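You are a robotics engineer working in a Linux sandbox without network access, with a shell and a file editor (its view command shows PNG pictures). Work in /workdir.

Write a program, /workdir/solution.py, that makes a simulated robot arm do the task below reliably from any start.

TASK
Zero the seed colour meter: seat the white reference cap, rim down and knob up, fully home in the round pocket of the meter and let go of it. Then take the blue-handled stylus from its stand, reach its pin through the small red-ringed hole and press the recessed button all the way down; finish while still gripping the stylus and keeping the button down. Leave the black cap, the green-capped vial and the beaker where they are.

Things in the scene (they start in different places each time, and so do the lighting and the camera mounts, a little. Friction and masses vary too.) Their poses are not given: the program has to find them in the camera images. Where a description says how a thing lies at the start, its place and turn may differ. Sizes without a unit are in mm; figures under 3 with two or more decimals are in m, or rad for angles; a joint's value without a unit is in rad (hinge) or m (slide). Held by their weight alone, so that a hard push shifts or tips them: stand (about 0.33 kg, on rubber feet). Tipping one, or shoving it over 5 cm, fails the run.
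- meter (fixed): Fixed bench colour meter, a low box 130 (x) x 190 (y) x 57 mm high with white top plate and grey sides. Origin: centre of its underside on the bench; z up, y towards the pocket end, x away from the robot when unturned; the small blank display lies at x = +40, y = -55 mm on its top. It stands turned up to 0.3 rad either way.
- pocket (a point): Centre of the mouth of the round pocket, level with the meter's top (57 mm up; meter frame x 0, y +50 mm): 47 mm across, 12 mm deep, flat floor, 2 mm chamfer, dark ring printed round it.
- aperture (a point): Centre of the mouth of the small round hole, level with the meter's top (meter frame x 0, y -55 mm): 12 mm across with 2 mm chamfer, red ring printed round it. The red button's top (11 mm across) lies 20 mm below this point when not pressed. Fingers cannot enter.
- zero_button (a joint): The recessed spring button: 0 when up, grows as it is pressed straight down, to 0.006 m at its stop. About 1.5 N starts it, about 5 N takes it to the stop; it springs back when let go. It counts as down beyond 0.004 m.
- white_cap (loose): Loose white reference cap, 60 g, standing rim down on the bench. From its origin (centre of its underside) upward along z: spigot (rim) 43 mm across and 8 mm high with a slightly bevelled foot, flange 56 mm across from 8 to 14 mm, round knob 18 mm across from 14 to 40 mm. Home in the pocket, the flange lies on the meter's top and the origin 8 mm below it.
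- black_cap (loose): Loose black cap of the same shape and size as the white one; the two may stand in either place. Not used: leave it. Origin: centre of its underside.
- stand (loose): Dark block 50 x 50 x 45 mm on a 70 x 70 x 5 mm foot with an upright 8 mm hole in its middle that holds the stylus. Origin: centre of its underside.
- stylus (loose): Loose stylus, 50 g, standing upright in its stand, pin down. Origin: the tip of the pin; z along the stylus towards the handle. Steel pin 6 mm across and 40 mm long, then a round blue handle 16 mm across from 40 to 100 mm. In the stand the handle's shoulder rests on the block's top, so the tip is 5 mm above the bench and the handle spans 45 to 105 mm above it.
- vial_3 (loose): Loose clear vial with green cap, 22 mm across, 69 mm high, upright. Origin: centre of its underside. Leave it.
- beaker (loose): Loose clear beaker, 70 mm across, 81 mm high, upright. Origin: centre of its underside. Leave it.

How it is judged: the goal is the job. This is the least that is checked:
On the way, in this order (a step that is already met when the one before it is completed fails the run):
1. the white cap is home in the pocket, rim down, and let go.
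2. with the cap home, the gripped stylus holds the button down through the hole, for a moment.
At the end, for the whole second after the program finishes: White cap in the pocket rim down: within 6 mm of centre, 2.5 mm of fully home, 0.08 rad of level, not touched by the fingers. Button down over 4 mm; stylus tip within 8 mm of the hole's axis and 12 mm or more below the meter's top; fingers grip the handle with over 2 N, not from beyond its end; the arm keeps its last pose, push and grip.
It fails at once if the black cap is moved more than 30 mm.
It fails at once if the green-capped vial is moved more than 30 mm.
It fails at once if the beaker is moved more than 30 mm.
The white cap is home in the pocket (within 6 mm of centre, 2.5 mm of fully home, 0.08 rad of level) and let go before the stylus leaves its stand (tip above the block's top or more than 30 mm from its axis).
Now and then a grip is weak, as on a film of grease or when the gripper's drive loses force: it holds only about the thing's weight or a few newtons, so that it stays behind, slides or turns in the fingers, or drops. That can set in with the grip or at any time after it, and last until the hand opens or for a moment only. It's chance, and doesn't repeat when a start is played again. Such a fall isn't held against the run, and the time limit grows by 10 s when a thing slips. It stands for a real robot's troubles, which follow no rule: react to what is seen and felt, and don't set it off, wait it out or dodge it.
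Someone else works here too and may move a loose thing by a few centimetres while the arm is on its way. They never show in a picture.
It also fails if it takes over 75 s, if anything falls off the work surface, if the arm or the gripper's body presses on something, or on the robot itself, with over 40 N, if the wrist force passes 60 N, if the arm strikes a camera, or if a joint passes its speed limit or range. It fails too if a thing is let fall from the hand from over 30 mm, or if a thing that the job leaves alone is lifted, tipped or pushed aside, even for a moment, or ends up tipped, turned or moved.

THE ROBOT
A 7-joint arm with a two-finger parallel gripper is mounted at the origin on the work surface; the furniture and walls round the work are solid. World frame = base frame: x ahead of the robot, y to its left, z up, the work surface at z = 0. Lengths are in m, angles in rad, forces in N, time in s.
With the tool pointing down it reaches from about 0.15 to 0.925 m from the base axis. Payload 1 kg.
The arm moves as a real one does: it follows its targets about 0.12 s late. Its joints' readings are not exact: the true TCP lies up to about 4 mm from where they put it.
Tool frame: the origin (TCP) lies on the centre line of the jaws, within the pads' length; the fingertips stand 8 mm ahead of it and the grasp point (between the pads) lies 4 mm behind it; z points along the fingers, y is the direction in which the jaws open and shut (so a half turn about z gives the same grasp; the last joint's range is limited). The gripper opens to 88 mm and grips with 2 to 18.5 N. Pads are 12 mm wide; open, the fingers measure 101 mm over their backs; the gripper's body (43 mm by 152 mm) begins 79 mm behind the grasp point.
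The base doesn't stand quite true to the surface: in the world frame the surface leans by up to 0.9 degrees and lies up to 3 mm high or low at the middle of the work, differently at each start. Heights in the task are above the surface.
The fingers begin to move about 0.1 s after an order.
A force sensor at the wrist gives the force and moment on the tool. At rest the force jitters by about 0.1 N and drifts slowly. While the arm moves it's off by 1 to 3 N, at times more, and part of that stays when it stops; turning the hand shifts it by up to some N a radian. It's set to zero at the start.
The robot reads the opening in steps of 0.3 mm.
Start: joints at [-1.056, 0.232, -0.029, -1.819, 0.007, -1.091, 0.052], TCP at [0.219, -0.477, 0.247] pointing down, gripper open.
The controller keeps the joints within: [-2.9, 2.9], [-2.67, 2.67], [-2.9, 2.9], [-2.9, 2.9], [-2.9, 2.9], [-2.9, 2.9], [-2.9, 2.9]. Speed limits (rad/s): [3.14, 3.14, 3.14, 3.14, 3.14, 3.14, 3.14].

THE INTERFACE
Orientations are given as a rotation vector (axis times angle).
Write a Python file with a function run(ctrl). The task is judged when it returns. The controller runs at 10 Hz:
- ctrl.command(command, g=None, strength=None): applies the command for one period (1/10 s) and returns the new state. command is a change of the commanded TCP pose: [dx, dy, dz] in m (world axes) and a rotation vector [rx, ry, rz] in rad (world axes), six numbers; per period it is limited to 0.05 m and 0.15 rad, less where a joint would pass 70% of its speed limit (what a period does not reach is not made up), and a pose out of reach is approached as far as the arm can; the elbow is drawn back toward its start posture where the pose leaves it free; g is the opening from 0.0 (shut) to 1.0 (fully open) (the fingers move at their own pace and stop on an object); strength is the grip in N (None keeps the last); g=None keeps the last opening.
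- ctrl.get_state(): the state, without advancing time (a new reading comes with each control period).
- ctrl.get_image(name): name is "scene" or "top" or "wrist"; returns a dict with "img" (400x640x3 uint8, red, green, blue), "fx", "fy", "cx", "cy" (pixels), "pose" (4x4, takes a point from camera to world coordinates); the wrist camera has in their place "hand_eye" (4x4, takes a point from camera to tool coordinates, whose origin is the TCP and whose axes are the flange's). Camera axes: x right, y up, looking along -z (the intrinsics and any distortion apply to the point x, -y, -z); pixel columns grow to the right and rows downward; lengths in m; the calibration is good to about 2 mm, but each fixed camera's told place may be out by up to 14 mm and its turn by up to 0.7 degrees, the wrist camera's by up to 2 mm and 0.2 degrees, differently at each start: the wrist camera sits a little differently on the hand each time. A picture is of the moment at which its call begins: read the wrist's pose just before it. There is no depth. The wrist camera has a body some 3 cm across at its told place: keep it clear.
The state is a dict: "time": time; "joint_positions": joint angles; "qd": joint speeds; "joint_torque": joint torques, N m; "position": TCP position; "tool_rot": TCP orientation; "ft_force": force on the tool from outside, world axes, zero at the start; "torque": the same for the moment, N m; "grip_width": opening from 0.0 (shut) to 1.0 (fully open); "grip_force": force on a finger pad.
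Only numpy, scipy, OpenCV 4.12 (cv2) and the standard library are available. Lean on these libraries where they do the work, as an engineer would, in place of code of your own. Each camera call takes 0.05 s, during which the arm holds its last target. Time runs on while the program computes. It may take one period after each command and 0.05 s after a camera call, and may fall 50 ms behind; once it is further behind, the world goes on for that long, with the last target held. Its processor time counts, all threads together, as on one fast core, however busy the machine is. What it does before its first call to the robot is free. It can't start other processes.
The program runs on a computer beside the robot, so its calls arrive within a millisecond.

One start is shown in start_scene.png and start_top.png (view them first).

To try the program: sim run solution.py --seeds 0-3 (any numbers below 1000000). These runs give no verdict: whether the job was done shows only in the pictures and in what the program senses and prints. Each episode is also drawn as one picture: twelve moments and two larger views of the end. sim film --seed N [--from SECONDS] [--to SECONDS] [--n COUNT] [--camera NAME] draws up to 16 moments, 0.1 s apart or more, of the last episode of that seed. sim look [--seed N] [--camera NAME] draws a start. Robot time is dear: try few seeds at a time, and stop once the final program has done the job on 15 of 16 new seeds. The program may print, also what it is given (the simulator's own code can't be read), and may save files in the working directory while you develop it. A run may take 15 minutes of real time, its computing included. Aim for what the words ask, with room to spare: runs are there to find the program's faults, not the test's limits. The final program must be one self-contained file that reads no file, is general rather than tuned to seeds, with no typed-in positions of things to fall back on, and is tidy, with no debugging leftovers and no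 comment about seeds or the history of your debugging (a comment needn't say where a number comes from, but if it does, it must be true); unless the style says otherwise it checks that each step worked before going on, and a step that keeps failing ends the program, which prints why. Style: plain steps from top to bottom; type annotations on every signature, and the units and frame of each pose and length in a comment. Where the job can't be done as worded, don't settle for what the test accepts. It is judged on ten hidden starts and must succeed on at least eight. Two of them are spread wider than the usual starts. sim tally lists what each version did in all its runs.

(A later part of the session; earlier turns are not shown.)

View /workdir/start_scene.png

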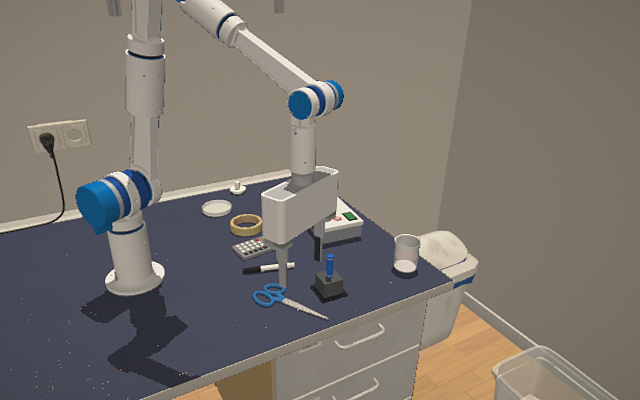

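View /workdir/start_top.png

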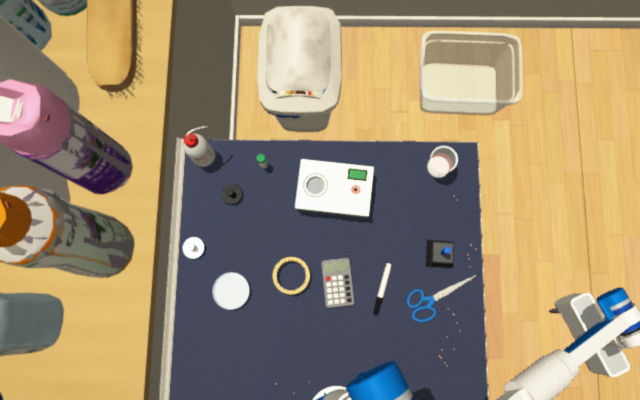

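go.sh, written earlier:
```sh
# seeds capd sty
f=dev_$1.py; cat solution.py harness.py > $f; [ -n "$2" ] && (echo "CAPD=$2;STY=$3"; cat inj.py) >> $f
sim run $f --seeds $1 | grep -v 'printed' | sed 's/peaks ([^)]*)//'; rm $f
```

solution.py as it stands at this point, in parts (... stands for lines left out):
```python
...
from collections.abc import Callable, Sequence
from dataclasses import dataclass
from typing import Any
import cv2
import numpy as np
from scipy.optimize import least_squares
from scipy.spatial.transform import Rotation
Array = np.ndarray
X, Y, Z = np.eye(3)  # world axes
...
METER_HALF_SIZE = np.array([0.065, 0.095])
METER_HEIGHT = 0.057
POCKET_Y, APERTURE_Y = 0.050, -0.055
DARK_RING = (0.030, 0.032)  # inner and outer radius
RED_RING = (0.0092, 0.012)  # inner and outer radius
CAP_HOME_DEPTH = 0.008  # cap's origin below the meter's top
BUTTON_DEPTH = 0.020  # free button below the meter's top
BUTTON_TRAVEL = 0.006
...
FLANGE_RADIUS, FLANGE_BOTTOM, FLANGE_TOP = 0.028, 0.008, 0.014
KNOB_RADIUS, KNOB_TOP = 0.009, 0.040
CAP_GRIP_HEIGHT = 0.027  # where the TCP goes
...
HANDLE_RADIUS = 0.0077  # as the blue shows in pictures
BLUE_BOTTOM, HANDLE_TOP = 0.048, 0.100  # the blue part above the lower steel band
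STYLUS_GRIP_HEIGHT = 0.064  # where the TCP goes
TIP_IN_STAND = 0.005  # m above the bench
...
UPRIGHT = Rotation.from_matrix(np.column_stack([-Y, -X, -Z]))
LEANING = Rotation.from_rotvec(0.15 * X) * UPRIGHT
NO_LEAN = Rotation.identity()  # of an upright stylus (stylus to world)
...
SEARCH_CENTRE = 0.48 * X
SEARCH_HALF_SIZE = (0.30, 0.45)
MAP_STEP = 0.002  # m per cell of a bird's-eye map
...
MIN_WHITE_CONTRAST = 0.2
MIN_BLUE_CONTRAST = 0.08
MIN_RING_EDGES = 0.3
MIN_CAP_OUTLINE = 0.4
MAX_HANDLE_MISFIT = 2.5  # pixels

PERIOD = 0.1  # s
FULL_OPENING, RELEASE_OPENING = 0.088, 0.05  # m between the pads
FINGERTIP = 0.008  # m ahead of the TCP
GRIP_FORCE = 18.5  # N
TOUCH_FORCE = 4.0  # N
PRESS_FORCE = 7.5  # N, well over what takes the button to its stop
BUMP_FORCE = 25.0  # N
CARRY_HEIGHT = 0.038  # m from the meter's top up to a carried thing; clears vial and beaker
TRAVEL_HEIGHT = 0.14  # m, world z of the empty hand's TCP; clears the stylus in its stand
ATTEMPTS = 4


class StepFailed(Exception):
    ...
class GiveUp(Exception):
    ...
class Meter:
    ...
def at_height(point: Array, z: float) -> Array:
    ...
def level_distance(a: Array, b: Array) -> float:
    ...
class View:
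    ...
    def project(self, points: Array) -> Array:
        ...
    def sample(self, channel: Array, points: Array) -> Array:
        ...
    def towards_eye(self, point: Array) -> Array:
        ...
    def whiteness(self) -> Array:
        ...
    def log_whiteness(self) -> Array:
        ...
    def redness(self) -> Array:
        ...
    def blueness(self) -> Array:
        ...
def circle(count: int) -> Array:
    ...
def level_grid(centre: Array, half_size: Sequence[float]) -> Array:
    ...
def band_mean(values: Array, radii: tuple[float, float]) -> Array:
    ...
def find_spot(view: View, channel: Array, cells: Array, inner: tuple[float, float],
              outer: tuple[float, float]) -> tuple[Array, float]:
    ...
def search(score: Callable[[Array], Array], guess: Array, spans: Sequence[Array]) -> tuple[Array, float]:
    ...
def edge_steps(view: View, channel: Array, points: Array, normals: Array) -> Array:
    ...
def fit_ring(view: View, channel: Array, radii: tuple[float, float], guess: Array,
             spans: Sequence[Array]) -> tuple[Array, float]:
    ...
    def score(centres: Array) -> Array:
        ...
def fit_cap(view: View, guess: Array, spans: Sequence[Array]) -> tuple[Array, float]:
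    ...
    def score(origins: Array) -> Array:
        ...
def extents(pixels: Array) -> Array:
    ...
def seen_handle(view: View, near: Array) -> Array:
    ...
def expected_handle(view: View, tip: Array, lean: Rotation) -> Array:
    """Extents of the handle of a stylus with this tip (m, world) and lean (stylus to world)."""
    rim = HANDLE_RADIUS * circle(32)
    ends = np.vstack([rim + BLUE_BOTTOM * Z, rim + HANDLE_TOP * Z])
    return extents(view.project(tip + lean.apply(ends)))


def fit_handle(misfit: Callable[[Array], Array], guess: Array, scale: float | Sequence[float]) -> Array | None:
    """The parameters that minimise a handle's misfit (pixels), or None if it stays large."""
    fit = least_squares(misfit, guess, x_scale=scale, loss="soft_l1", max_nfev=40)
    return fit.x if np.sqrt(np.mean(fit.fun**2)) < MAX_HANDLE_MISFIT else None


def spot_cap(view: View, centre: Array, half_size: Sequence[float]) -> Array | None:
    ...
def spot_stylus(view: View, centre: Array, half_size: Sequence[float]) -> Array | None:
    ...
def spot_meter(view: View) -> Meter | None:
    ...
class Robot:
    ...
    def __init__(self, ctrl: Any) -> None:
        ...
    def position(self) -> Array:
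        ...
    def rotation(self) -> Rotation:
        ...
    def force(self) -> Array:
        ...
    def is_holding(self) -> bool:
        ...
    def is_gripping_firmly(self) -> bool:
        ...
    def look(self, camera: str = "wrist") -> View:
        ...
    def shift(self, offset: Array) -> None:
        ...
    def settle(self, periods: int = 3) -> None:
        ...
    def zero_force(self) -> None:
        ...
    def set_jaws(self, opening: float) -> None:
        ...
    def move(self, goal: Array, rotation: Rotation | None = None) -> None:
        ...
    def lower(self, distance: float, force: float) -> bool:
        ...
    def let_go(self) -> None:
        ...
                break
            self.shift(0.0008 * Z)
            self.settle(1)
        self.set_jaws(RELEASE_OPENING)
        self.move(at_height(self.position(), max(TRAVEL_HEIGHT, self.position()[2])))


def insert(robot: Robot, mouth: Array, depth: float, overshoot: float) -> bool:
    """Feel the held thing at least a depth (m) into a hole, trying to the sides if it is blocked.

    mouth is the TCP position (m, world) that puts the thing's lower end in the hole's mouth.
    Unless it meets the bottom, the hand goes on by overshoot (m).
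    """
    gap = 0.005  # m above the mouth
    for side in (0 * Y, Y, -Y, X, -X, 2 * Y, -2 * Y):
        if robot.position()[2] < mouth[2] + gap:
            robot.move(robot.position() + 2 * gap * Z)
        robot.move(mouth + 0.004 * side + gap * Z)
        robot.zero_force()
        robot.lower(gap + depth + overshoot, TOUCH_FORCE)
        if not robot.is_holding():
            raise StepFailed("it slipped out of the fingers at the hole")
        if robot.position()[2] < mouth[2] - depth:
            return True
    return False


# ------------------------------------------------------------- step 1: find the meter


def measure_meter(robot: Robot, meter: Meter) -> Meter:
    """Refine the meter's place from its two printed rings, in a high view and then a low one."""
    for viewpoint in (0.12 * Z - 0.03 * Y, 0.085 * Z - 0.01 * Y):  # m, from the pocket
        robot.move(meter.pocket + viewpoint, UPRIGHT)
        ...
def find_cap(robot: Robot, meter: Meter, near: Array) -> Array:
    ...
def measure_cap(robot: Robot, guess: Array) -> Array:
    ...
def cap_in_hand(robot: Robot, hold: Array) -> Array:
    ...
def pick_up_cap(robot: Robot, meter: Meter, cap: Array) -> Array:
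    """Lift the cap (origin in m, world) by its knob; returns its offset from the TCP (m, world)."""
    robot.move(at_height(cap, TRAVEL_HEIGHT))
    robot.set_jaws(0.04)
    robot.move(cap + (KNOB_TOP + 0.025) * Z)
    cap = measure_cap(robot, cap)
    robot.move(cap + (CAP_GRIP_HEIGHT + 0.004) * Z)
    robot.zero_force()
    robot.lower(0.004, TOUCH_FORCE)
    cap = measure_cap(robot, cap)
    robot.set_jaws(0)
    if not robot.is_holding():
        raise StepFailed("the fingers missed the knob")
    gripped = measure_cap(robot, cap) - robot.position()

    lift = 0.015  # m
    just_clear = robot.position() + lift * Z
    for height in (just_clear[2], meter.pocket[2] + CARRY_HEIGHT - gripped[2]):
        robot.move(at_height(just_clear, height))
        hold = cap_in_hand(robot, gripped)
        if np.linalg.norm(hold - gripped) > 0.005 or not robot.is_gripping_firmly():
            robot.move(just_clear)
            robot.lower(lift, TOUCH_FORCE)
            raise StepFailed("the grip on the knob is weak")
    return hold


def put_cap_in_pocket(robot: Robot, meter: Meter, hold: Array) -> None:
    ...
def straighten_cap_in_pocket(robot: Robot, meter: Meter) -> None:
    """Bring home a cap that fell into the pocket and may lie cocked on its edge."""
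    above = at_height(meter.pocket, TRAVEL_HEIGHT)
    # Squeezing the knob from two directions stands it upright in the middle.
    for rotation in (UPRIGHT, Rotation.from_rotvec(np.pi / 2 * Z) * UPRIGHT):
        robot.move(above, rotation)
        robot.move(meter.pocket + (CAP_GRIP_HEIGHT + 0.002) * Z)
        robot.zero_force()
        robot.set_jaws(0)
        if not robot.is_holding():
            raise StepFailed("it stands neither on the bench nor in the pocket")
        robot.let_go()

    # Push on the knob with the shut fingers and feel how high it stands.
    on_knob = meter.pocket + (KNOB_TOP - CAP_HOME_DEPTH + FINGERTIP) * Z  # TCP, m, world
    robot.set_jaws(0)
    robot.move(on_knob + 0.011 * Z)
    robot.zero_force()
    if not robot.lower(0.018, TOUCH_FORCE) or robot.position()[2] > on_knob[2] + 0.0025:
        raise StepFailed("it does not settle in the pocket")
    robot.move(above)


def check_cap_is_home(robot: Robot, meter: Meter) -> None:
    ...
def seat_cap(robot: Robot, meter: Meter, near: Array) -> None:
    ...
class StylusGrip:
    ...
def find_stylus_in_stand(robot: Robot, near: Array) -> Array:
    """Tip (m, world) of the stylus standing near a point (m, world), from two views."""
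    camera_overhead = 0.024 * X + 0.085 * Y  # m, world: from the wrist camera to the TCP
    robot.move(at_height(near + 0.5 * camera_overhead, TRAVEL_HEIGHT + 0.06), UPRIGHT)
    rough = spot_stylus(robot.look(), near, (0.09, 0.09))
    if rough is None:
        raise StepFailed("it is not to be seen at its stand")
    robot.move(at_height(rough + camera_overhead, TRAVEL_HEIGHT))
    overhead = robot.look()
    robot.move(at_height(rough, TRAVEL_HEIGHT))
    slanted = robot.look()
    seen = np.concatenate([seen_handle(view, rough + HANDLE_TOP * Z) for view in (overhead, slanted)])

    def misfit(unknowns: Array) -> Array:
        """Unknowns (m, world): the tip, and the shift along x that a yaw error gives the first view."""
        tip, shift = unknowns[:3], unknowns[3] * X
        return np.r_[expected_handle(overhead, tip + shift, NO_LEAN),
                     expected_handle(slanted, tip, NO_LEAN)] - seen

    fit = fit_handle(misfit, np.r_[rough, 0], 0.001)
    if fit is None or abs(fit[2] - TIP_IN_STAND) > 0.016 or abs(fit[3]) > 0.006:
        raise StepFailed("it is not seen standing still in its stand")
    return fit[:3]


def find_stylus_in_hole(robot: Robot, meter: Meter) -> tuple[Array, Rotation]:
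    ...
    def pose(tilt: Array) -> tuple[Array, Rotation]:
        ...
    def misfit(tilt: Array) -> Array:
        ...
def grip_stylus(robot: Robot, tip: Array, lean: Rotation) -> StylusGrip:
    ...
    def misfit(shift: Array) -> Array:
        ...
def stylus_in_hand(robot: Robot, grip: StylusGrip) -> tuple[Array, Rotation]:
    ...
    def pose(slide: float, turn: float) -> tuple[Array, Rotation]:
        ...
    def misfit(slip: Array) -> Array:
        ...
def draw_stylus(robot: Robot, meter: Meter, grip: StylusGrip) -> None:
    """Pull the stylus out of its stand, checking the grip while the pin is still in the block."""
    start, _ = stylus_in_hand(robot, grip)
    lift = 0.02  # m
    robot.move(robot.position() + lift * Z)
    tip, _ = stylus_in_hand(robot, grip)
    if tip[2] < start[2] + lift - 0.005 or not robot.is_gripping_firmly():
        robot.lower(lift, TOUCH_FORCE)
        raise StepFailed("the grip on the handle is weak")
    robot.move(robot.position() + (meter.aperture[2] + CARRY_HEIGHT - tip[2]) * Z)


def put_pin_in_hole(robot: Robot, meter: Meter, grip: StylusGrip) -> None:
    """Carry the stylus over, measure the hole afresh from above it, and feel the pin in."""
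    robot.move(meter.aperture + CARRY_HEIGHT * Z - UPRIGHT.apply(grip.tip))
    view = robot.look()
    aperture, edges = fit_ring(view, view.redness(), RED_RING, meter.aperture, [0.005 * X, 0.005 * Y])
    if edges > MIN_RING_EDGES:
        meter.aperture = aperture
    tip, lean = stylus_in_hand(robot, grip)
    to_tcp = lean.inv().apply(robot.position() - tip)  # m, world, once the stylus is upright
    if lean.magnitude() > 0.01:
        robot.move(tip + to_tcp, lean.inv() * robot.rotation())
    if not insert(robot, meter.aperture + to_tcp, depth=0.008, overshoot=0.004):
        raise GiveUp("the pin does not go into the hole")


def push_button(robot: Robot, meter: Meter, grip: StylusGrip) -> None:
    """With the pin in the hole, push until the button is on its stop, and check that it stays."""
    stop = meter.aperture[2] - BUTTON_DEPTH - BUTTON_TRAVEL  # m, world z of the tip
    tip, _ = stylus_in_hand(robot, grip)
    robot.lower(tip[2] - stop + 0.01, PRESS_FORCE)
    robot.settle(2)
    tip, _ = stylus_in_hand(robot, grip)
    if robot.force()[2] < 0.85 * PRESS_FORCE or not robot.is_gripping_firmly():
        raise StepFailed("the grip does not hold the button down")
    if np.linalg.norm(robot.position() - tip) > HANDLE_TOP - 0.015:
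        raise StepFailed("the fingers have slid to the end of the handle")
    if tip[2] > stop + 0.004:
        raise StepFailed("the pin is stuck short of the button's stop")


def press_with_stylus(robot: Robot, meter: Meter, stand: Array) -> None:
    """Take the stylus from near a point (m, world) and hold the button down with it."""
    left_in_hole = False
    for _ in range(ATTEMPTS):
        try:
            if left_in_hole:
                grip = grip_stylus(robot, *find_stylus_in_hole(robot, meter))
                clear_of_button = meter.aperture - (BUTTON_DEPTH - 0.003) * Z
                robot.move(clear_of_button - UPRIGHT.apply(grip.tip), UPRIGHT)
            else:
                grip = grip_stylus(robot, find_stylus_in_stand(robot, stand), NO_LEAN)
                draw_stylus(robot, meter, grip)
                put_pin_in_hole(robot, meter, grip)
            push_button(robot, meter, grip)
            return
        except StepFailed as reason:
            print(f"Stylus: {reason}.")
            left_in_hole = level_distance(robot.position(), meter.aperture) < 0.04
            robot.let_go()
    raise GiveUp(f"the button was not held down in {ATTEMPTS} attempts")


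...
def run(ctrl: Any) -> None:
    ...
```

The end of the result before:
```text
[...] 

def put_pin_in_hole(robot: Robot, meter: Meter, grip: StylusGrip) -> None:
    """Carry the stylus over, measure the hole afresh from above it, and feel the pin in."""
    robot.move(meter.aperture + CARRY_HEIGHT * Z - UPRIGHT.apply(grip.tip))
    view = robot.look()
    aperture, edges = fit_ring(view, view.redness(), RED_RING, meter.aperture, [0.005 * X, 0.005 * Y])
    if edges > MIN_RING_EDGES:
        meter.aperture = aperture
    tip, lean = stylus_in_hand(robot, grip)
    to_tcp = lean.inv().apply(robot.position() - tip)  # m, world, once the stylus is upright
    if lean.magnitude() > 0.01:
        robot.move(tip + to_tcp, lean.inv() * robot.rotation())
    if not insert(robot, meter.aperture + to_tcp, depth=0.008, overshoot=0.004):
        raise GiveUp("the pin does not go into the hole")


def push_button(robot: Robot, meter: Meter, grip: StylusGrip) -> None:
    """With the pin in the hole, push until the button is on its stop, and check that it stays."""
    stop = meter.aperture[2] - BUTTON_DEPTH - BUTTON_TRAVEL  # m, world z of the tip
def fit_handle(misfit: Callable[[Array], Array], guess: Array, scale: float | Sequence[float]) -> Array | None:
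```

```bash
cd /workdir; python3 - <<'E'
s=open('solution.py').read()
def rep(a,b):
    global s
    assert s.count(a)==1,a
    s=s.replace(a,b)
a=s.index("def insert(");b=s.index("# ------------------------------------------------------------- step 1")
s=s[:a]+'''def insert(robot: Robot, mouth: Array, depth: float, overshoot: float) -> bool:
    """Feel the held thing into a hole; True if it went in by at least a depth (m).

    mouth is the TCP position (m, world) that puts the thing's lower end in the hole's mouth.
    Unless it meets the bottom, the hand goes on by overshoot (m).
    """
    gap = 0.005  # m above the mouth
    robot.move(mouth + gap * Z)
    robot.zero_force()
    robot.lower(gap + depth + overshoot, TOUCH_FORCE)
    if not robot.is_holding():
        raise StepFailed("it slipped out of the fingers at the hole")
    return robot.position()[2] < mouth[2] - depth


'''+s[b:]
a=s.index("    tip, lean = stylus_in_hand(robot, grip)\n    to_tcp");b=s.index("def push_button")
s=s[:a]+'''    for side in 0.004 * np.array([0 * Y, Y, -Y, X, -X]):  # m, world
        tip, lean = stylus_in_hand(robot, grip)
        to_tcp = lean.inv().apply(robot.position() - tip)  # m, world, once the stylus is upright
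        if lean.magnitude() > 0.01:  # rad
            robot.move(tip + to_tcp, lean.inv() * robot.rotation())
        if insert(robot, meter.aperture + side + to_tcp, depth=0.008, overshoot=0.004):
            return
        robot.move(robot.position() + 0.01 * Z)
    raise GiveUp("the pin does not go into the hole")


'''+s[b:]
rep('raise StepFailed("it is not to be seen at its stand")','raise GiveUp("the stylus is not to be seen in its stand")')
rep("left_in_hole = level_distance(","left_in_hole = left_in_hole or level_distance(")
rep("def fit_handle(misfit: Callable[[Array], Array], guess: Array, scale:","def fit_handle(misfit: Callable[[Array], Array], guess: Array,\n               scale:")
rep("(BUTTON_DEPTH - 0.003) * Z\n","(BUTTON_DEPTH - 0.003) * Z  # tip, m, world\n")
rep("robot.position() + lift * Z\n    for","robot.position() + lift * Z  # TCP, m, world\n    for")
rep("at_height(meter.pocket, TRAVEL_HEIGHT)\n","at_height(meter.pocket, TRAVEL_HEIGHT)  # TCP, m, world\n")
rep("measure_cap(robot, cap) - robot.position()\n","measure_cap(robot, cap) - robot.position()  # m, world\n")
open('solution.py','w').write(s)
E
sim run solution.py --seeds 1000-1007 | grep -v 'printed' | sed 's/peaks ([^)]*)//'
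```

```text
seed 1000: ran (33.08 s, 0.28 s of it while the program computed)
  : {'wrist_N': 12.14, 'joint_speed': 0.37}; upsets: ['white_cap was moved 30 mm at 4.3 s']
    The white cap is home.
    The button is held on its stop with 12.5 N.
seed 1001: ran (32.49 s, 0.29 s of it while the program computed)
  : {'wrist_N': 11.53, 'joint_speed': 0.36}; upsets: ['white_cap was moved 31 mm at 4.2 s']
    The white cap is home.
    The button is held on its stop with 9.3 N.
seed 1002: ran (33.16 s, 0.36 s of it while the program computed)
  : {'wrist_N': 11.02, 'joint_speed': 0.37}
    The white cap is home.
    The button is held on its stop with 9.6 N.
seed 1003: ran (34.78 s, 0.28 s of it while the program computed)
  : {'wrist_N': 10.52, 'joint_speed': 0.36}; upsets: ['white_cap was moved 34 mm at 3.6 s']
    The white cap is home.
    The button is held on its stop with 6.9 N.
seed 1004: ran (32.92 s, 0.33 s of it while the program computed)
  : {'wrist_N': 10.38, 'joint_speed': 0.37}; upsets: ['white_cap was moved 32 mm at 4.4 s']
    The white cap is home.
    The button is held on its stop with 10.6 N.
seed 1005: ran (33.21 s, 0.31 s of it while the program computed)
  : {'wrist_N': 9.71, 'joint_speed': 0.36}
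    The white cap is home.
    The button is held on its stop with 10.0 N.
seed 1006: ran (32.85 s, 0.25 s of it while the program computed)
  : {'wrist_N': 12.18, 'joint_speed': 0.37}; upsets: ['white_cap was moved 27 mm at 4.0 s']
    The white cap is home.
    The button is held on its stop with 12.5 N.
seed 1007: ran (33.33 s, 0.33 s of it while the program computed)
  : {'wrist_N': 14.45, 'joint_speed': 0.38}; upsets: ['white_cap was moved 19 mm at 4.3 s']
    The white cap is home.
    The button is held on its stop with 14.6 N.
seed 1000 drawn, picture: /workdir/pics/film_38_1000.png
seed 1001 drawn, picture: /workdir/pics/film_38_1001.png
seed 1002 drawn, picture: /workdir/pics/film_38_1002.png
seed 1003 drawn, picture: /workdir/pics/film_38_1003.png
seed 1004 drawn, picture: /workdir/pics/film_38_1004.png
seed 1005 drawn, picture: /workdir/pics/film_38_1005.png
seed 1006 drawn, picture: /workdir/pics/film_38_1006.png
seed 1007 drawn, picture: /workdir/pics/film_38_1007.png
8 run
```

```bash
cd /workdir; f=$(sim film --seed 1003 --from 31.7 --to 34.7 --n 16 --camera wrist | grep -o '/workdir.*png'); cp $f m.png; rm -f d/r_*; bash go.sh 1003; tail -14 d/r_*.log
```

View /workdir/m.png

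```text
seed 1003: ran (36.07 s, 0.37 s of it while the program computed)
  : {'wrist_N': 7.38, 'joint_speed': 0.36}; upsets: ['white_cap was moved 34 mm at 3.7 s']
    The white cap is home.
    The button is held on its stop with 7.1 N.
    end 33.7 minF 6.5 weak []..[] n=0 d/r_99478488
seed 1003 drawn, picture: /workdir/pics/film_39_1003.png
1 run
24.4 #16 /draw_stylus/stylus_in_hand -> [ 444.6 -317.4    3.4] rot[ 0. -0.  0.] | [ 445.3 -317.2   67.2] F[-0.3  0.2 -0.4] w15.6 g18.5
25.1 #17 /draw_stylus/stylus_in_hand -> [ 444.4 -317.3   23.8] rot[ 0. -0. -0.] | [ 445.2 -317.2   87.6] F[-0.1  0.2 -0.5] w15.6 g18.5
26.0 #17 /draw_stylus -> None | [ 445.4 -317.1  160.2] F[ 0.1 -0.  -0.4] w15.6 g18.5
27.6 #18 /put_pin_in_hole/fit_ring -> [587.6 -42.3  58.6] 0.50 | [586.7 -42.1 160.7] F[-0.2 -0.1 -0.3] w15.6 g18.5
27.7 #19 /put_pin_in_hole/stylus_in_hand/fit_handle -> [ -0.2 -19.6] rms 0.80 | [586.8 -42.3 160.7] F[-0.  -0.3 -0.2] w15.6 g18.5
27.7 #19 /put_pin_in_hole/stylus_in_hand -> [586.  -40.8  97.2] rot[ 1.1 -0.  -0. ] | [586.8 -42.3 160.7] F[-0.  -0.3 -0.2] w15.6 g18.5
30.8 #19 /put_pin_in_hole/insert/lower -> False | [588.4 -42.8 109.1] F[ 0.   0.1 -0.2] w15.6 g18.5
30.8 #19 /put_pin_in_hole/insert -> True | [588.4 -42.8 109.1] F[ 0.   0.1 -0.2] w15.6 g18.5
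30.8 #19 /put_pin_in_hole -> None | [588.4 -42.8 109.1] F[ 0.   0.1 -0.2] w15.6 g18.5
30.8 #20 /push_button/stylus_in_hand -> [587.6 -44.2  45.3] rot[-1.1  0.   0. ] | [588.4 -42.8 109.1] F[-0.2  0.1 -0.3] w15.6 g18.5
33.4 #20 /push_button/lower -> True | [588.8 -42.9  86. ] F[-1.2  0.2  7.3] w15.6 g18.5
33.7 #21 /push_button/stylus_in_hand/fit_handle -> [-7.3 -7.9] rms 0.84 | [588.8 -42.9  86. ] F[-1.1  0.1  7. ] w15.6 g18.5
33.7 #21 /push_button/stylus_in_hand -> [588.  -43.7  29.5] rot[-0.7 -0.1  0. ] | [588.8 -42.9  86. ] F[-1.1  0.1  7. ] w15.6 g18.5
33.7 #21 /push_button -> None | [588.8 -42.9  86. ] F[-1.1  0.1  7. ] w15.6 g18.5
```

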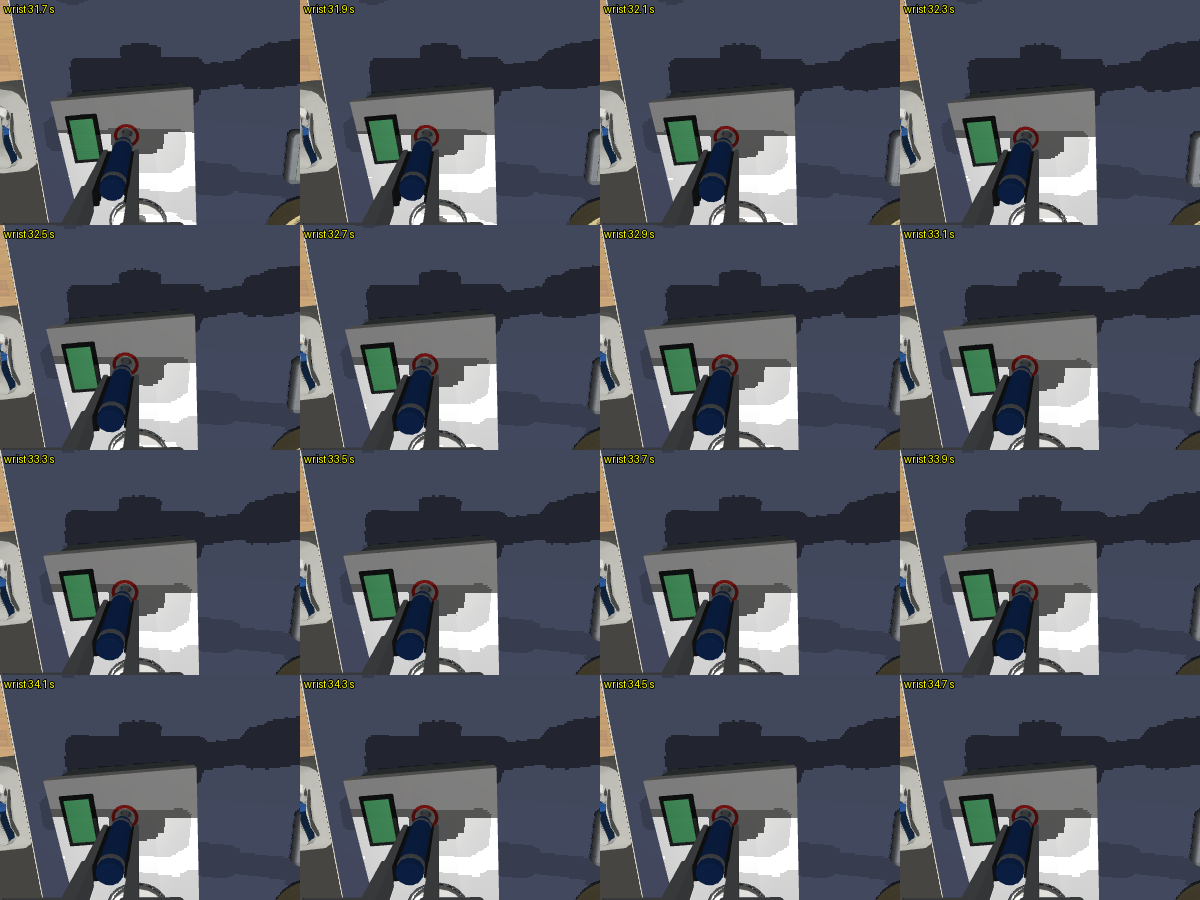

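```bash
cd /workdir; python3 - <<'E'
s=open('solution.py').read()
def rep(a,b):
    global s
    assert s.count(a)==1,a
    s=s.replace(a,b)
rep("PRESS_FORCE = 7.5  # N, well over what takes the button to its stop\n","STOP_FORCE = 5.0  # N, takes the button to its stop\nPRESS_FORCE = 1.5 * STOP_FORCE  # N, aimed for; a smooth handle may slide before that\n")
rep("< 0.85 * PRESS_FORCE or","< STOP_FORCE or")
rep("lean.magnitude() > 0.01","lean.magnitude() > 0.03")
rep("tip[2] > stop + 0.004","tip[2] > stop + 0.003")
rep('''    left_in_hole = False
    for _ in range(ATTEMPTS):
        try:
''','''    left_in_hole = False
    for attempt in range(ATTEMPTS):
        if attempt > 0:
            robot.let_go()
        try:
''')
rep('''meter.aperture) < 0.04
            robot.let_go()
''','''meter.aperture) < 0.04
''')
rep("the button was not held down in","the button was not held on its stop in")
open('solution.py','w').write(s)
E
tail -72 solution.py; sim run solution.py --seeds 2000-2007 | grep -v 'printed' | sed 's/peaks ([^)]*)//'
```

```text
    if edges > MIN_RING_EDGES:
        meter.aperture = aperture
    for side in 0.004 * np.array([0 * Y, Y, -Y, X, -X]):  # m, world
        tip, lean = stylus_in_hand(robot, grip)
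        to_tcp = lean.inv().apply(robot.position() - tip)  # m, world, once the stylus is upright
        if lean.magnitude() > 0.03:  # rad
            robot.move(tip + to_tcp, lean.inv() * robot.rotation())
        if insert(robot, meter.aperture + side + to_tcp, depth=0.008, overshoot=0.004):
            return
        robot.move(robot.position() + 0.01 * Z)
    raise GiveUp("the pin does not go into the hole")


def push_button(robot: Robot, meter: Meter, grip: StylusGrip) -> None:
    """With the pin in the hole, push until the button is on its stop, and check that it stays."""
    stop = meter.aperture[2] - BUTTON_DEPTH - BUTTON_TRAVEL  # m, world z of the tip
    tip, _ = stylus_in_hand(robot, grip)
    robot.lower(tip[2] - stop + 0.01, PRESS_FORCE)
    robot.settle(2)
    tip, _ = stylus_in_hand(robot, grip)
    if robot.force()[2] < STOP_FORCE or not robot.is_gripping_firmly():
        raise StepFailed("the grip does not hold the button down")
    if np.linalg.norm(robot.position() - tip) > HANDLE_TOP - 0.015:
        raise StepFailed("the fingers have slid to the end of the handle")
    if tip[2] > stop + 0.003:
        raise StepFailed("the pin is stuck short of the button's stop")


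def press_with_stylus(robot: Robot, meter: Meter, stand: Array) -> None:
    """Take the stylus from near a point (m, world) and hold the button down with it."""
    left_in_hole = False
    for attempt in range(ATTEMPTS):
        if attempt > 0:
            robot.let_go()
        try:
            if left_in_hole:
                grip = grip_stylus(robot, *find_stylus_in_hole(robot, meter))
                clear_of_button = meter.aperture - (BUTTON_DEPTH - 0.003) * Z  # tip, m, world
                robot.move(clear_of_button - UPRIGHT.apply(grip.tip), UPRIGHT)
            else:
                grip = grip_stylus(robot, find_stylus_in_stand(robot, stand), NO_LEAN)
                draw_stylus(robot, meter, grip)
                put_pin_in_hole(robot, meter, grip)
            push_button(robot, meter, grip)
            return
        except StepFailed as reason:
            print(f"Stylus: {reason}.")
            left_in_hole = left_in_hole or level_distance(robot.position(), meter.aperture) < 0.04
    raise GiveUp(f"the button was not held on its stop in {ATTEMPTS} attempts")


# ----------------------------------------------------------------------------- the job


def run(ctrl: Any) -> None:
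    robot = Robot(ctrl)
    try:
        overview = robot.look("top")
        meter = spot_meter(overview)
        cap = spot_cap(overview, SEARCH_CENTRE, SEARCH_HALF_SIZE)
        stand = spot_stylus(overview, SEARCH_CENTRE, SEARCH_HALF_SIZE)
        for name, place in (("meter", meter), ("white cap", cap), ("stylus", stand)):
            if place is None:
                raise GiveUp(f"the top camera does not show the {name}")

        meter = measure_meter(robot, meter)
        seat_cap(robot, meter, cap)
        print("The white cap is home.")
        press_with_stylus(robot, meter, stand)
        print(f"The button is held on its stop with {robot.force()[2]:.1f} N.")
    except GiveUp as reason:
        print(f"Stopped: {reason}.")
seed 2000: ran (42.98 s, 0.33 s of it while the program computed)
  : {'wrist_N': 11.37, 'joint_speed': 0.36}; upsets: ['white_cap was moved 18 mm at 3.6 s']
    Cap: the grip on the knob is weak.
    The white cap is home.
    The button is held on its stop with 11.3 N.
seed 2001: ran (33.34 s, 0.34 s of it while the program computed)
  : {'wrist_N': 12.02, 'joint_speed': 0.37}
    The white cap is home.
    The button is held on its stop with 12.0 N.
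seed 2002: ran (31.74 s, 0.34 s of it while the program computed)
  : {'wrist_N': 12.45, 'joint_speed': 0.36}
    The white cap is home.
    The button is held on its stop with 12.5 N.
seed 2003: ran (32.45 s, 0.35 s of it while the program computed)
  : {'wrist_N': 11.19, 'joint_speed': 0.39}
    The white cap is home.
    The button is held on its stop with 11.5 N.
seed 2004: ran (32.53 s, 0.23 s of it while the program computed)
  : {'wrist_N': 11.02, 'joint_speed': 0.38}; upsets: ['white_cap was moved 35 mm at 2.3 s']
    The white cap is home.
    The button is held on its stop with 11.4 N.
seed 2005: ran (33.51 s, 0.31 s of it while the program computed)
  : {'wrist_N': 12.2, 'joint_speed': 0.37}; upsets: ['white_cap was moved 27 mm at 4.7 s']
    The white cap is home.
    The button is held on its stop with 12.1 N.
seed 2006: ran (32.98 s, 0.28 s of it while the program computed)
  : {'wrist_N': 9.87, 'joint_speed': 0.36}; upsets: ['white_cap was moved 24 mm at 3.5 s']
    The white cap is home.
    The button is held on its stop with 10.0 N.
seed 2007: ran (32.34 s, 0.34 s of it while the program computed)
  : {'wrist_N': 12.26, 'joint_speed': 0.38}; upsets: ['white_cap was moved 34 mm at 4.1 s']
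    The white cap is home.
    The button is held on its stop with 12.3 N.
seed 2000 drawn, picture: /workdir/pics/film_47_2000.png
seed 2001 drawn, picture: /workdir/pics/film_47_2001.png
seed 2002 drawn, picture: /workdir/pics/film_47_2002.png
seed 2003 drawn, picture: /workdir/pics/film_47_2003.png
seed 2004 drawn, picture: /workdir/pics/film_47_2004.png
seed 2005 drawn, picture: /workdir/pics/film_47_2005.png
seed 2006 drawn, picture: /workdir/pics/film_47_2006.png
seed 2007 drawn, picture: /workdir/pics/film_47_2007.png
8 run
```

```bash
cd /workdir; (sim run solution.py --seeds 2008-2011; for s in 78 97 67 48; do sim run solution.py --seeds $s; done) | grep -v 'printed' | sed 's/peaks ([^)]*)//'
python3 -c "
import cv2,numpy as np,glob
I=[]
for s in [*range(2000,2012),78,97,67,48]:
    im=cv2.imread(sorted(glob.glob(f'pics/film_*_{s}.png'))[-1]);t=np.hstack([im[825:1125,170:350],im[800:1100,720:1080]]).copy();cv2.putText(t,str(s),(3,18),0,.6,(0,255,255),2);I.append(t)
cv2.imwrite('m.png',np.vstack([np.hstack(I[k:k+4]) for k in range(0,16,4)]))"
```

View /workdir/m.png

```text
seed 2008: ran (34.57 s, 0.37 s of it while the program computed)
  : {'wrist_N': 12.82, 'joint_speed': 0.36}
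    The white cap is home.
    The button is held on its stop with 12.9 N.
seed 2009: ran (33.13 s, 0.33 s of it while the program computed)
  : {'wrist_N': 13.46, 'joint_speed': 0.38}; upsets: ['white_cap was moved 31 mm at 2.5 s']
    The white cap is home.
    The button is held on its stop with 13.6 N.
seed 2010: ran (33.38 s, 0.28 s of it while the program computed)
  : {'wrist_N': 11.77, 'joint_speed': 0.37}
    The white cap is home.
    The button is held on its stop with 12.0 N.
seed 2011: ran (32.32 s, 0.32 s of it while the program computed)
  : {'wrist_N': 9.58, 'joint_speed': 0.36}; upsets: ['white_cap was moved 30 mm at 4.3 s']
    The white cap is home.
    The button is held on its stop with 10.2 N.
seed 2008 drawn, picture: /workdir/pics/film_51_2008.png
seed 2009 drawn, picture: /workdir/pics/film_51_2009.png
seed 2010 drawn, picture: /workdir/pics/film_51_2010.png
seed 2011 drawn, picture: /workdir/pics/film_51_2011.png
4 run
seed 78: ran (33.47 s, 0.37 s of it while the program computed)
  : {'wrist_N': 11.25, 'joint_speed': 0.35}; upsets: ['white_cap was moved 18 mm at 3.6 s']
    The white cap is home.
    The button is held on its stop with 11.7 N.
seed 78 drawn, picture: /workdir/pics/film_52_78.png
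1 run
seed 97: ran (33.5 s, 0.3 s of it while the program computed)
  : {'wrist_N': 13.78, 'joint_speed': 0.38}; upsets: ['white_cap was moved 26 mm at 4.6 s']
    The white cap is home.
    The button is held on its stop with 13.7 N.
seed 97 drawn, picture: /workdir/pics/film_53_97.png
1 run
seed 67: ran (43.98 s, 0.33 s of it while the program computed)
  : {'wrist_N': 13.15, 'joint_speed': 0.36}
    Cap: the grip on the knob is weak.
    The white cap is home.
    The button is held on its stop with 13.4 N.
seed 67 drawn, picture: /workdir/pics/film_54_67.png
1 run
seed 48: ran (34.33 s, 0.33 s of it while the program computed)
  : {'wrist_N': 10.61, 'joint_speed': 0.34}; upsets: ['white_cap was moved 16 mm at 4.9 s']
    The white cap is home.
    The button is held on its stop with 10.2 N.
seed 48 drawn, picture: /workdir/pics/film_55_48.png
1 run
```

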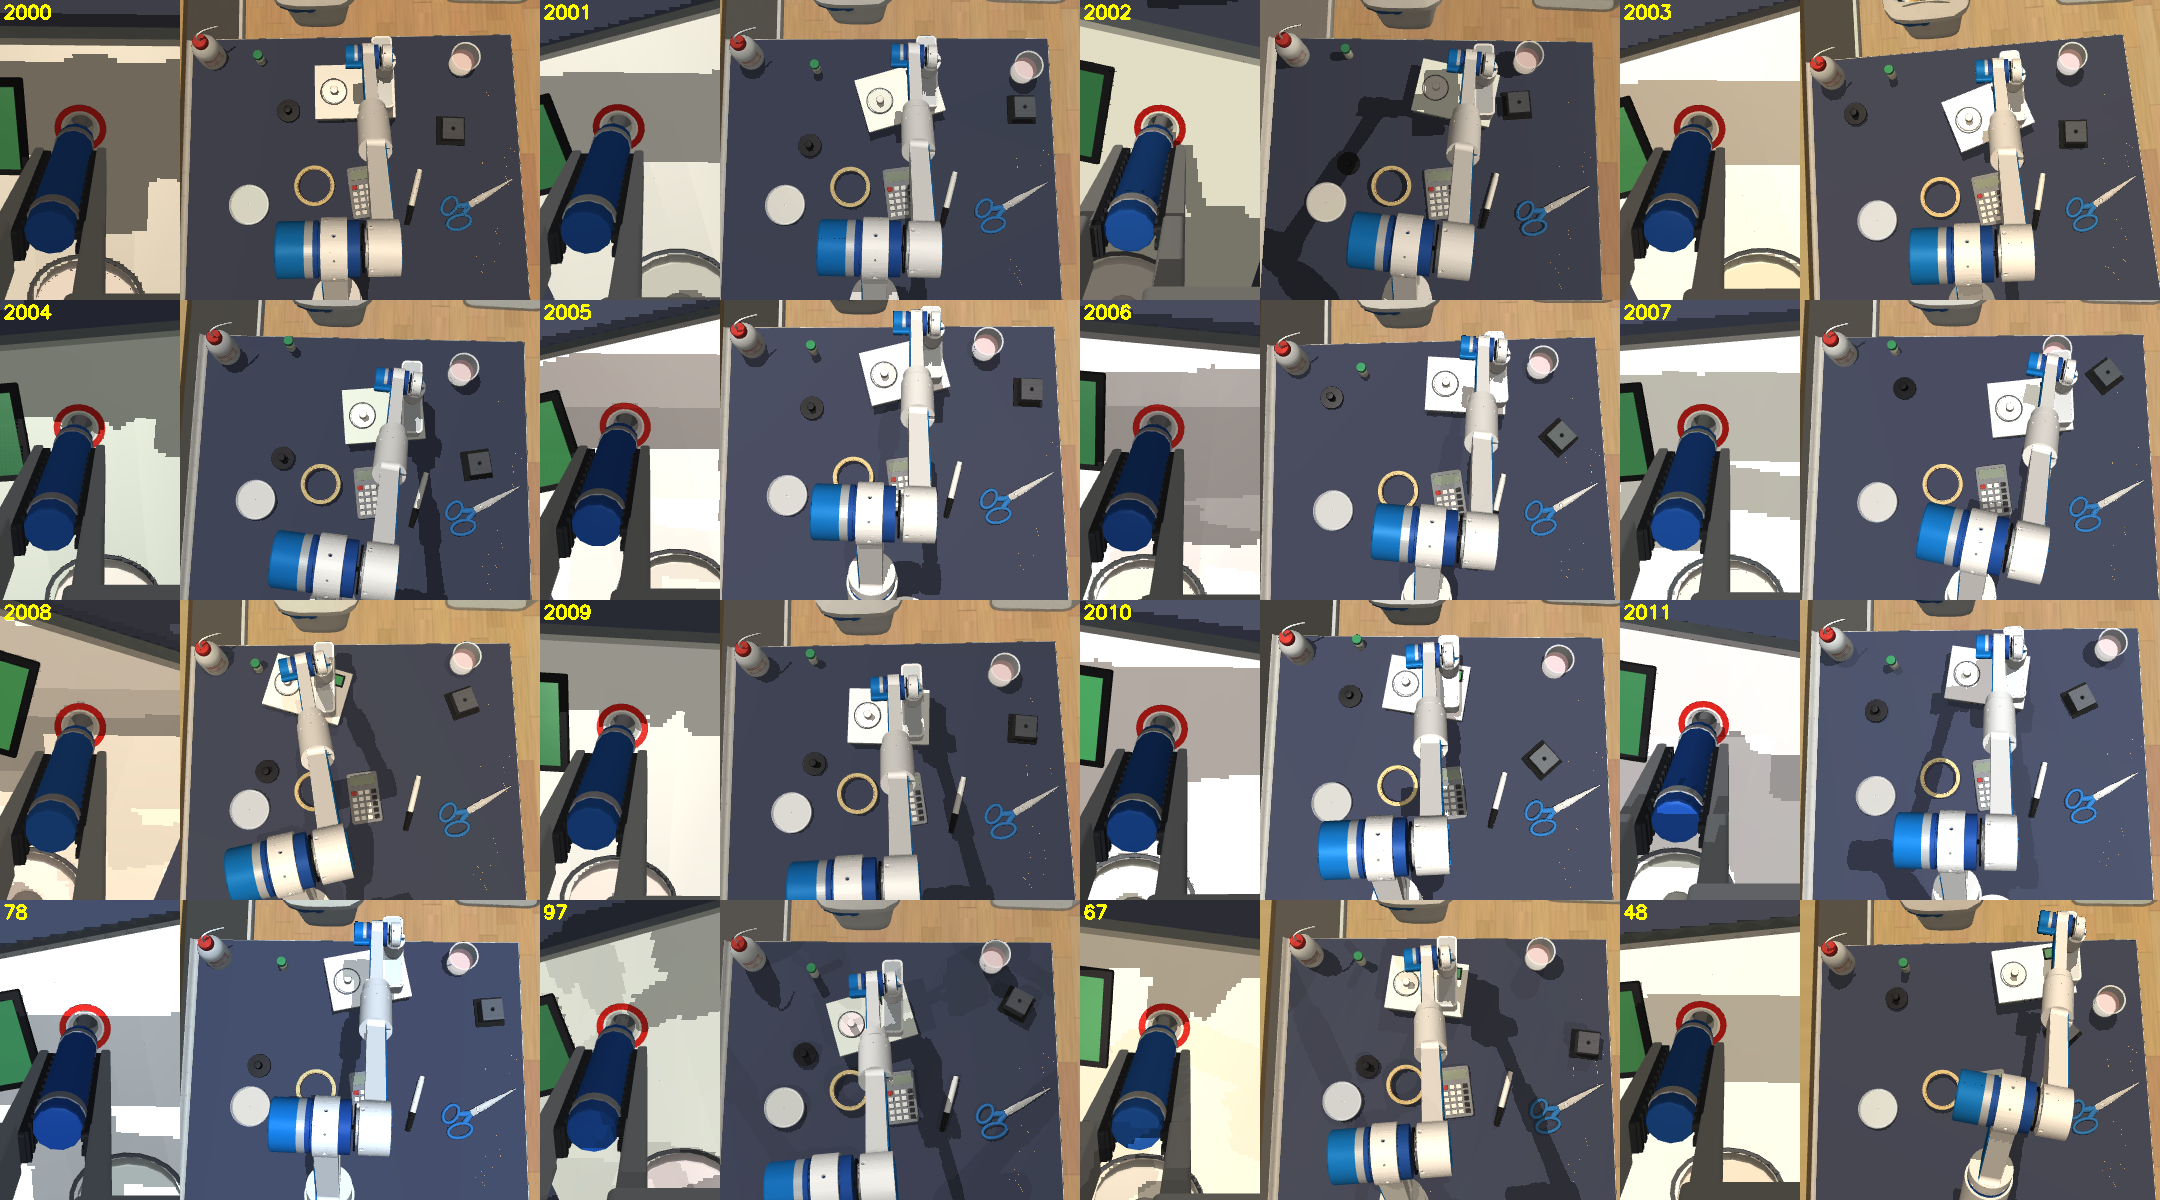

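```bash
cd /workdir; sim tally | tail -8; rm -rf d old tops __pycache__ p[0-3].py t[1-8].py base.py dev.py harness.py inj.py go.sh show.py m*.png; ls; grep -n 'open(\|seed\|pickle' solution.py
```

```text
version 10, dev_37.py: 1 runs, on seeds 37; peak wrist force 8 N, highest fall 76 mm, largest shift of a thing to be left alone 0 mm
version 11, dev_44.py: 1 runs, on seeds 44; peak wrist force 4 N, highest fall 30 mm, largest shift of a thing to be left alone 0 mm
version 12, dev_36.py: 3 runs, on seeds 11,36,45; peak wrist force 14 N, highest fall 0 mm, largest shift of a thing to be left alone 1 mm
version 13, dev_44.py: 1 runs, on seeds 44; peak wrist force 13 N, highest fall 35 mm, largest shift of a thing to be left alone 0 mm
version 14, dev_37.py: 1 runs, on seeds 37; peak wrist force 10 N, highest fall 22 mm, largest shift of a thing to be left alone 0 mm
version 15, solution.py: 8 runs, on seeds 1000-1007; peak wrist force 14 N, highest fall 0 mm, largest shift of a thing to be left alone 2 mm
version 16, dev_1003.py: 1 runs, on seeds 1003; peak wrist force 7 N, highest fall 0 mm, largest shift of a thing to be left alone 0 mm
version 17, solution.py as it stands: 16 runs, on seeds 48,67,78,97,2000-2011; peak wrist force 14 N, highest fall 0 mm, largest shift of a thing to be left alone 2 mm
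pics
solution.py
start_scene.png
start_top.png
1:"""Zero the seed colour meter: seat the white cap, then hold the button down with the stylus.
```

```bash
cd /workdir; sim tally
```

```text
versions 1-5: 12 runs
version 6, dev.py: 8 runs, on seeds 26-33; peak wrist force 14 N, highest fall 0 mm, largest shift of a thing to be left alone 3 mm
version 7, dev_34.py: 1 runs, on seeds 34; peak wrist force 1 N, highest fall 22 mm, largest shift of a thing to be left alone 0 mm
version 8, dev_35.py: 1 runs, on seeds 35; peak wrist force 12 N, highest fall 22 mm, largest shift of a thing to be left alone 0 mm
version 9, dev_39.py: 1 runs, on seeds 39; peak wrist force 11 N, highest fall 57 mm, largest shift of a thing to be left alone 2 mm
version 10, dev_37.py: 1 runs, on seeds 37; peak wrist force 8 N, highest fall 76 mm, largest shift of a thing to be left alone 0 mm
version 11, dev_44.py: 1 runs, on seeds 44; peak wrist force 4 N, highest fall 30 mm, largest shift of a thing to be left alone 0 mm
version 12, dev_36.py: 3 runs, on seeds 11,36,45; peak wrist force 14 N, highest fall 0 mm, largest shift of a thing to be left alone 1 mm
version 13, dev_44.py: 1 runs, on seeds 44; peak wrist force 13 N, highest fall 35 mm, largest shift of a thing to be left alone 0 mm
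version 14, dev_37.py: 1 runs, on seeds 37; peak wrist force 10 N, highest fall 22 mm, largest shift of a thing to be left alone 0 mm
version 15, solution.py: 8 runs, on seeds 1000-1007; peak wrist force 14 N, highest fall 0 mm, largest shift of a thing to be left alone 2 mm
version 16, dev_1003.py: 1 runs, on seeds 1003; peak wrist force 7 N, highest fall 0 mm, largest shift of a thing to be left alone 0 mm
version 17, solution.py as it stands: 16 runs, on seeds 48,67,78,97,2000-2011; peak wrist force 14 N, highest fall 0 mm, largest shift of a thing to be left alone 2 mm
```

```bash
cd /workdir; printf 'def run(ctrl):\n    for _ in range(440): ctrl.command([0]*6)\n' > idle.py; sim run idle.py --seeds 39; sim tally | tail -2; rm idle.py
```

```text
seed 39: ran (45.3 s)
  peaks (forces smoothed over 0.04 s; joint_speed as a share of its limit): {'wrist_N': 0.01, 'joint_speed': 0.0}
seed 39 drawn, picture: /workdir/pics/film_56_39.png
1 run
version 17, solution.py as it stands: 16 runs, on seeds 48,67,78,97,2000-2011; peak wrist force 14 N, highest fall 0 mm, largest shift of a thing to be left alone 2 mm
version 18, idle.py: 1 runs, on seeds 39; peak wrist force 0 N, highest fall 0 mm, largest shift of a thing to be left alone 0 mm
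```

```bash
cd /workdir; cp solution.py dev.py; cat >> dev.py <<'E'

_run=run;_sj=Robot.set_jaws;_V=[]
def _s(self,o):
    if o==0: a=self.look();p=self.position()
    _sj(self,o)
    if o==0: _V.append((a,self.look()));print('closed',(self.position()-p)*1e3,self.force())
Robot.set_jaws=_s
_ds=draw_stylus
def draw_stylus(r,m,g):
    print('grip',g.tip*1e3);_ds(r,m,g)
def run(ctrl):
    r=Robot(ctrl);a=r.look('top');_run(ctrl);b=r.look('top')
    rows=[np.hstack([y.img,np.clip(128+3*(y.img-x.img),0,255)]) for x,y in ((a,b),_V[-1])]
    cv2.imwrite('m.png',cv2.resize(np.vstack(rows)[...,::-1].astype(np.uint8),None,fx=1.5,fy=1.5))
E
sim run dev.py --seeds 39; sim tally | tail -1
```

View /workdir/m.png

```text
seed 39: ran (34.7 s, 0.3 s of it while the program computed)
  peaks (forces smoothed over 0.04 s; joint_speed as a share of its limit): {'wrist_N': 10.44, 'joint_speed': 0.34}
  printed:
    closed [ 0.00856868 -0.02910069  0.05220873] [-0.03904917  0.14775518  1.78067315]
    The white cap is home.
    closed [ 0.06840752  0.13369007 -0.25070881] [ 0.55988589  0.02565688 -0.33761425]
    grip [ 0.18901862  1.56884534 63.79631868]
    The button is held on its stop with 10.8 N.
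seed 39 drawn, picture: /workdir/pics/film_57_39.png
1 run
version 19, dev.py: 1 runs, on seeds 39; peak wrist force 10 N, highest fall 0 mm, largest shift of a thing to be left alone 2 mm
```

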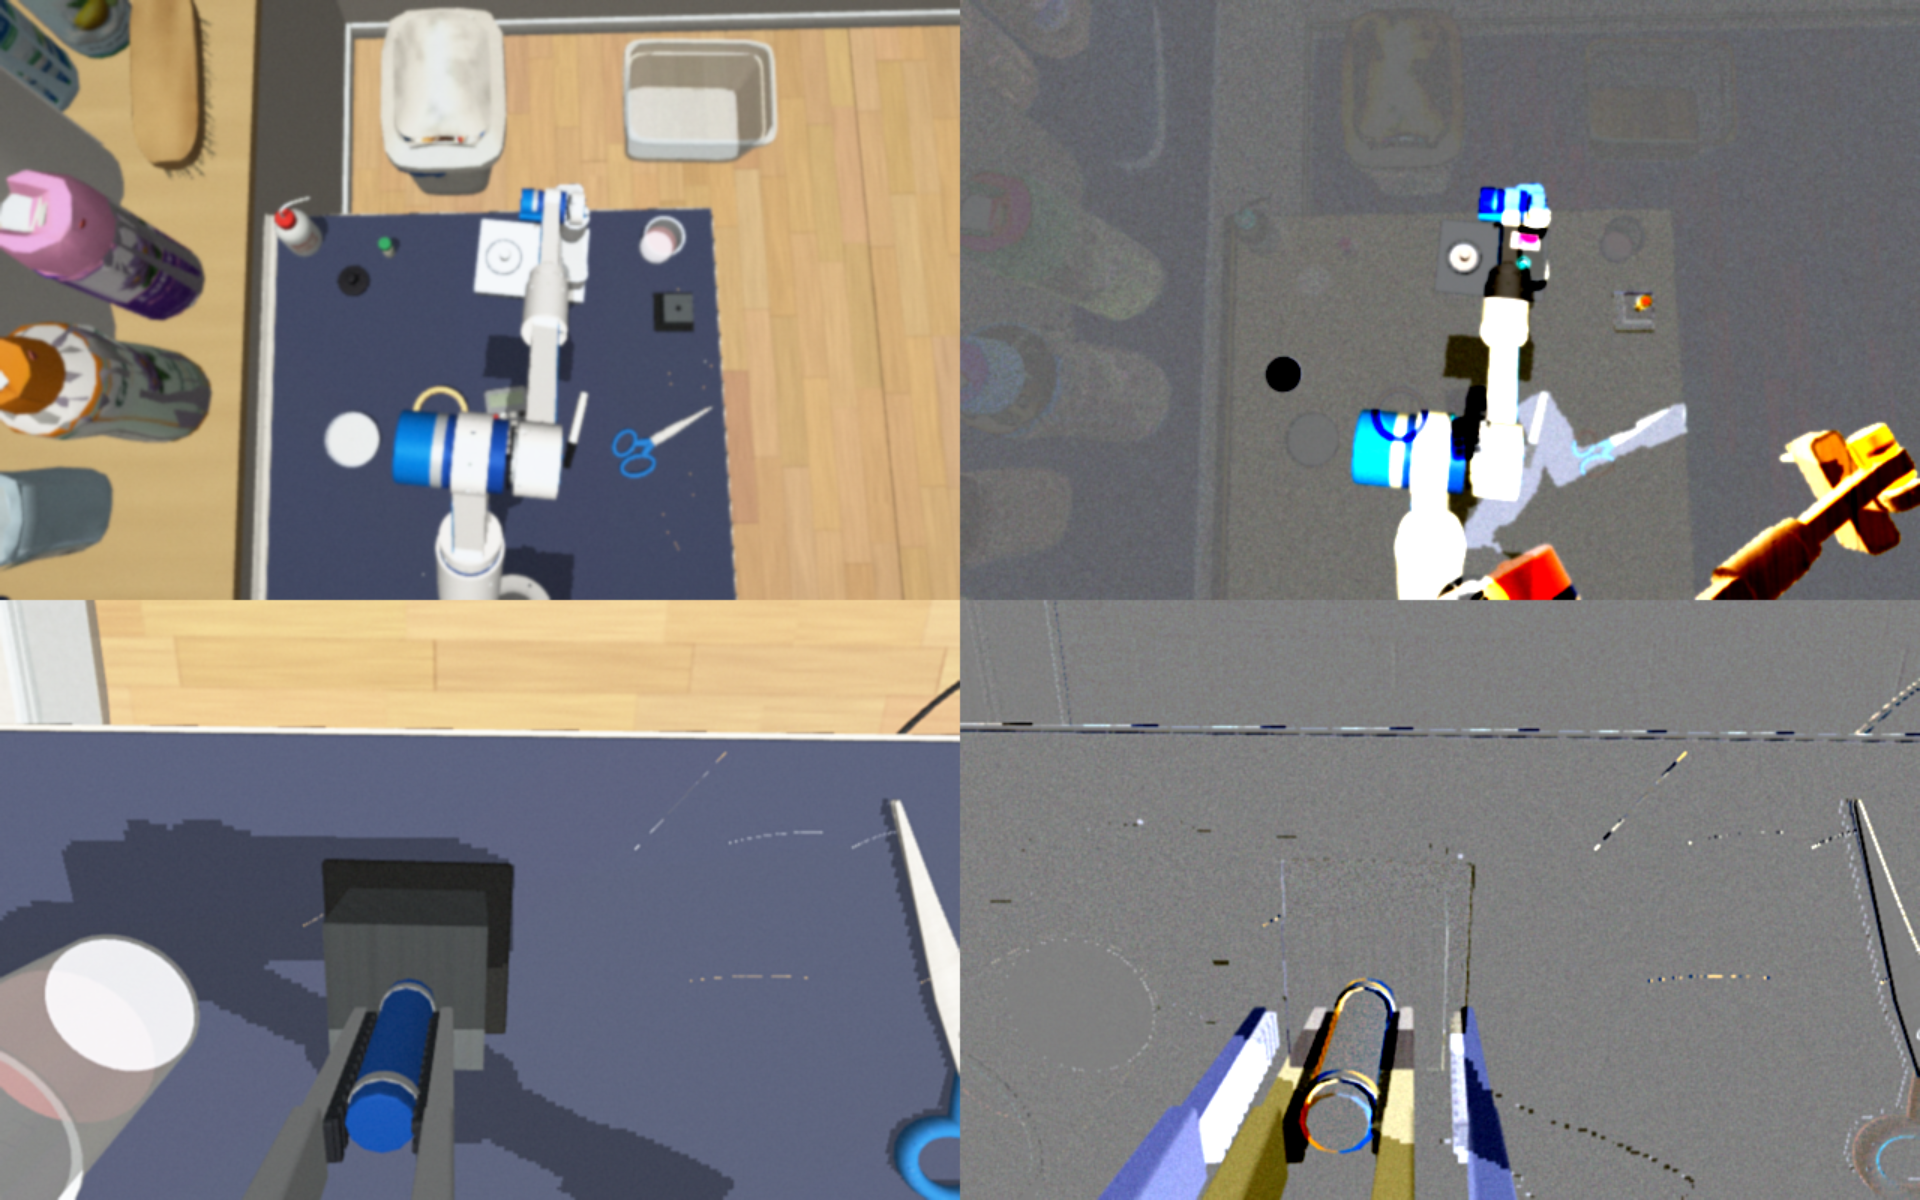

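```bash
cd /workdir; rm -rf dev.py m.png __pycache__; sim tally | grep 'as it stands'
```

```text
version 17, solution.py as it stands: 16 runs, on seeds 48,67,78,97,2000-2011; peak wrist force 14 N, highest fall 0 mm, largest shift of a thing to be left alone 2 mm
```

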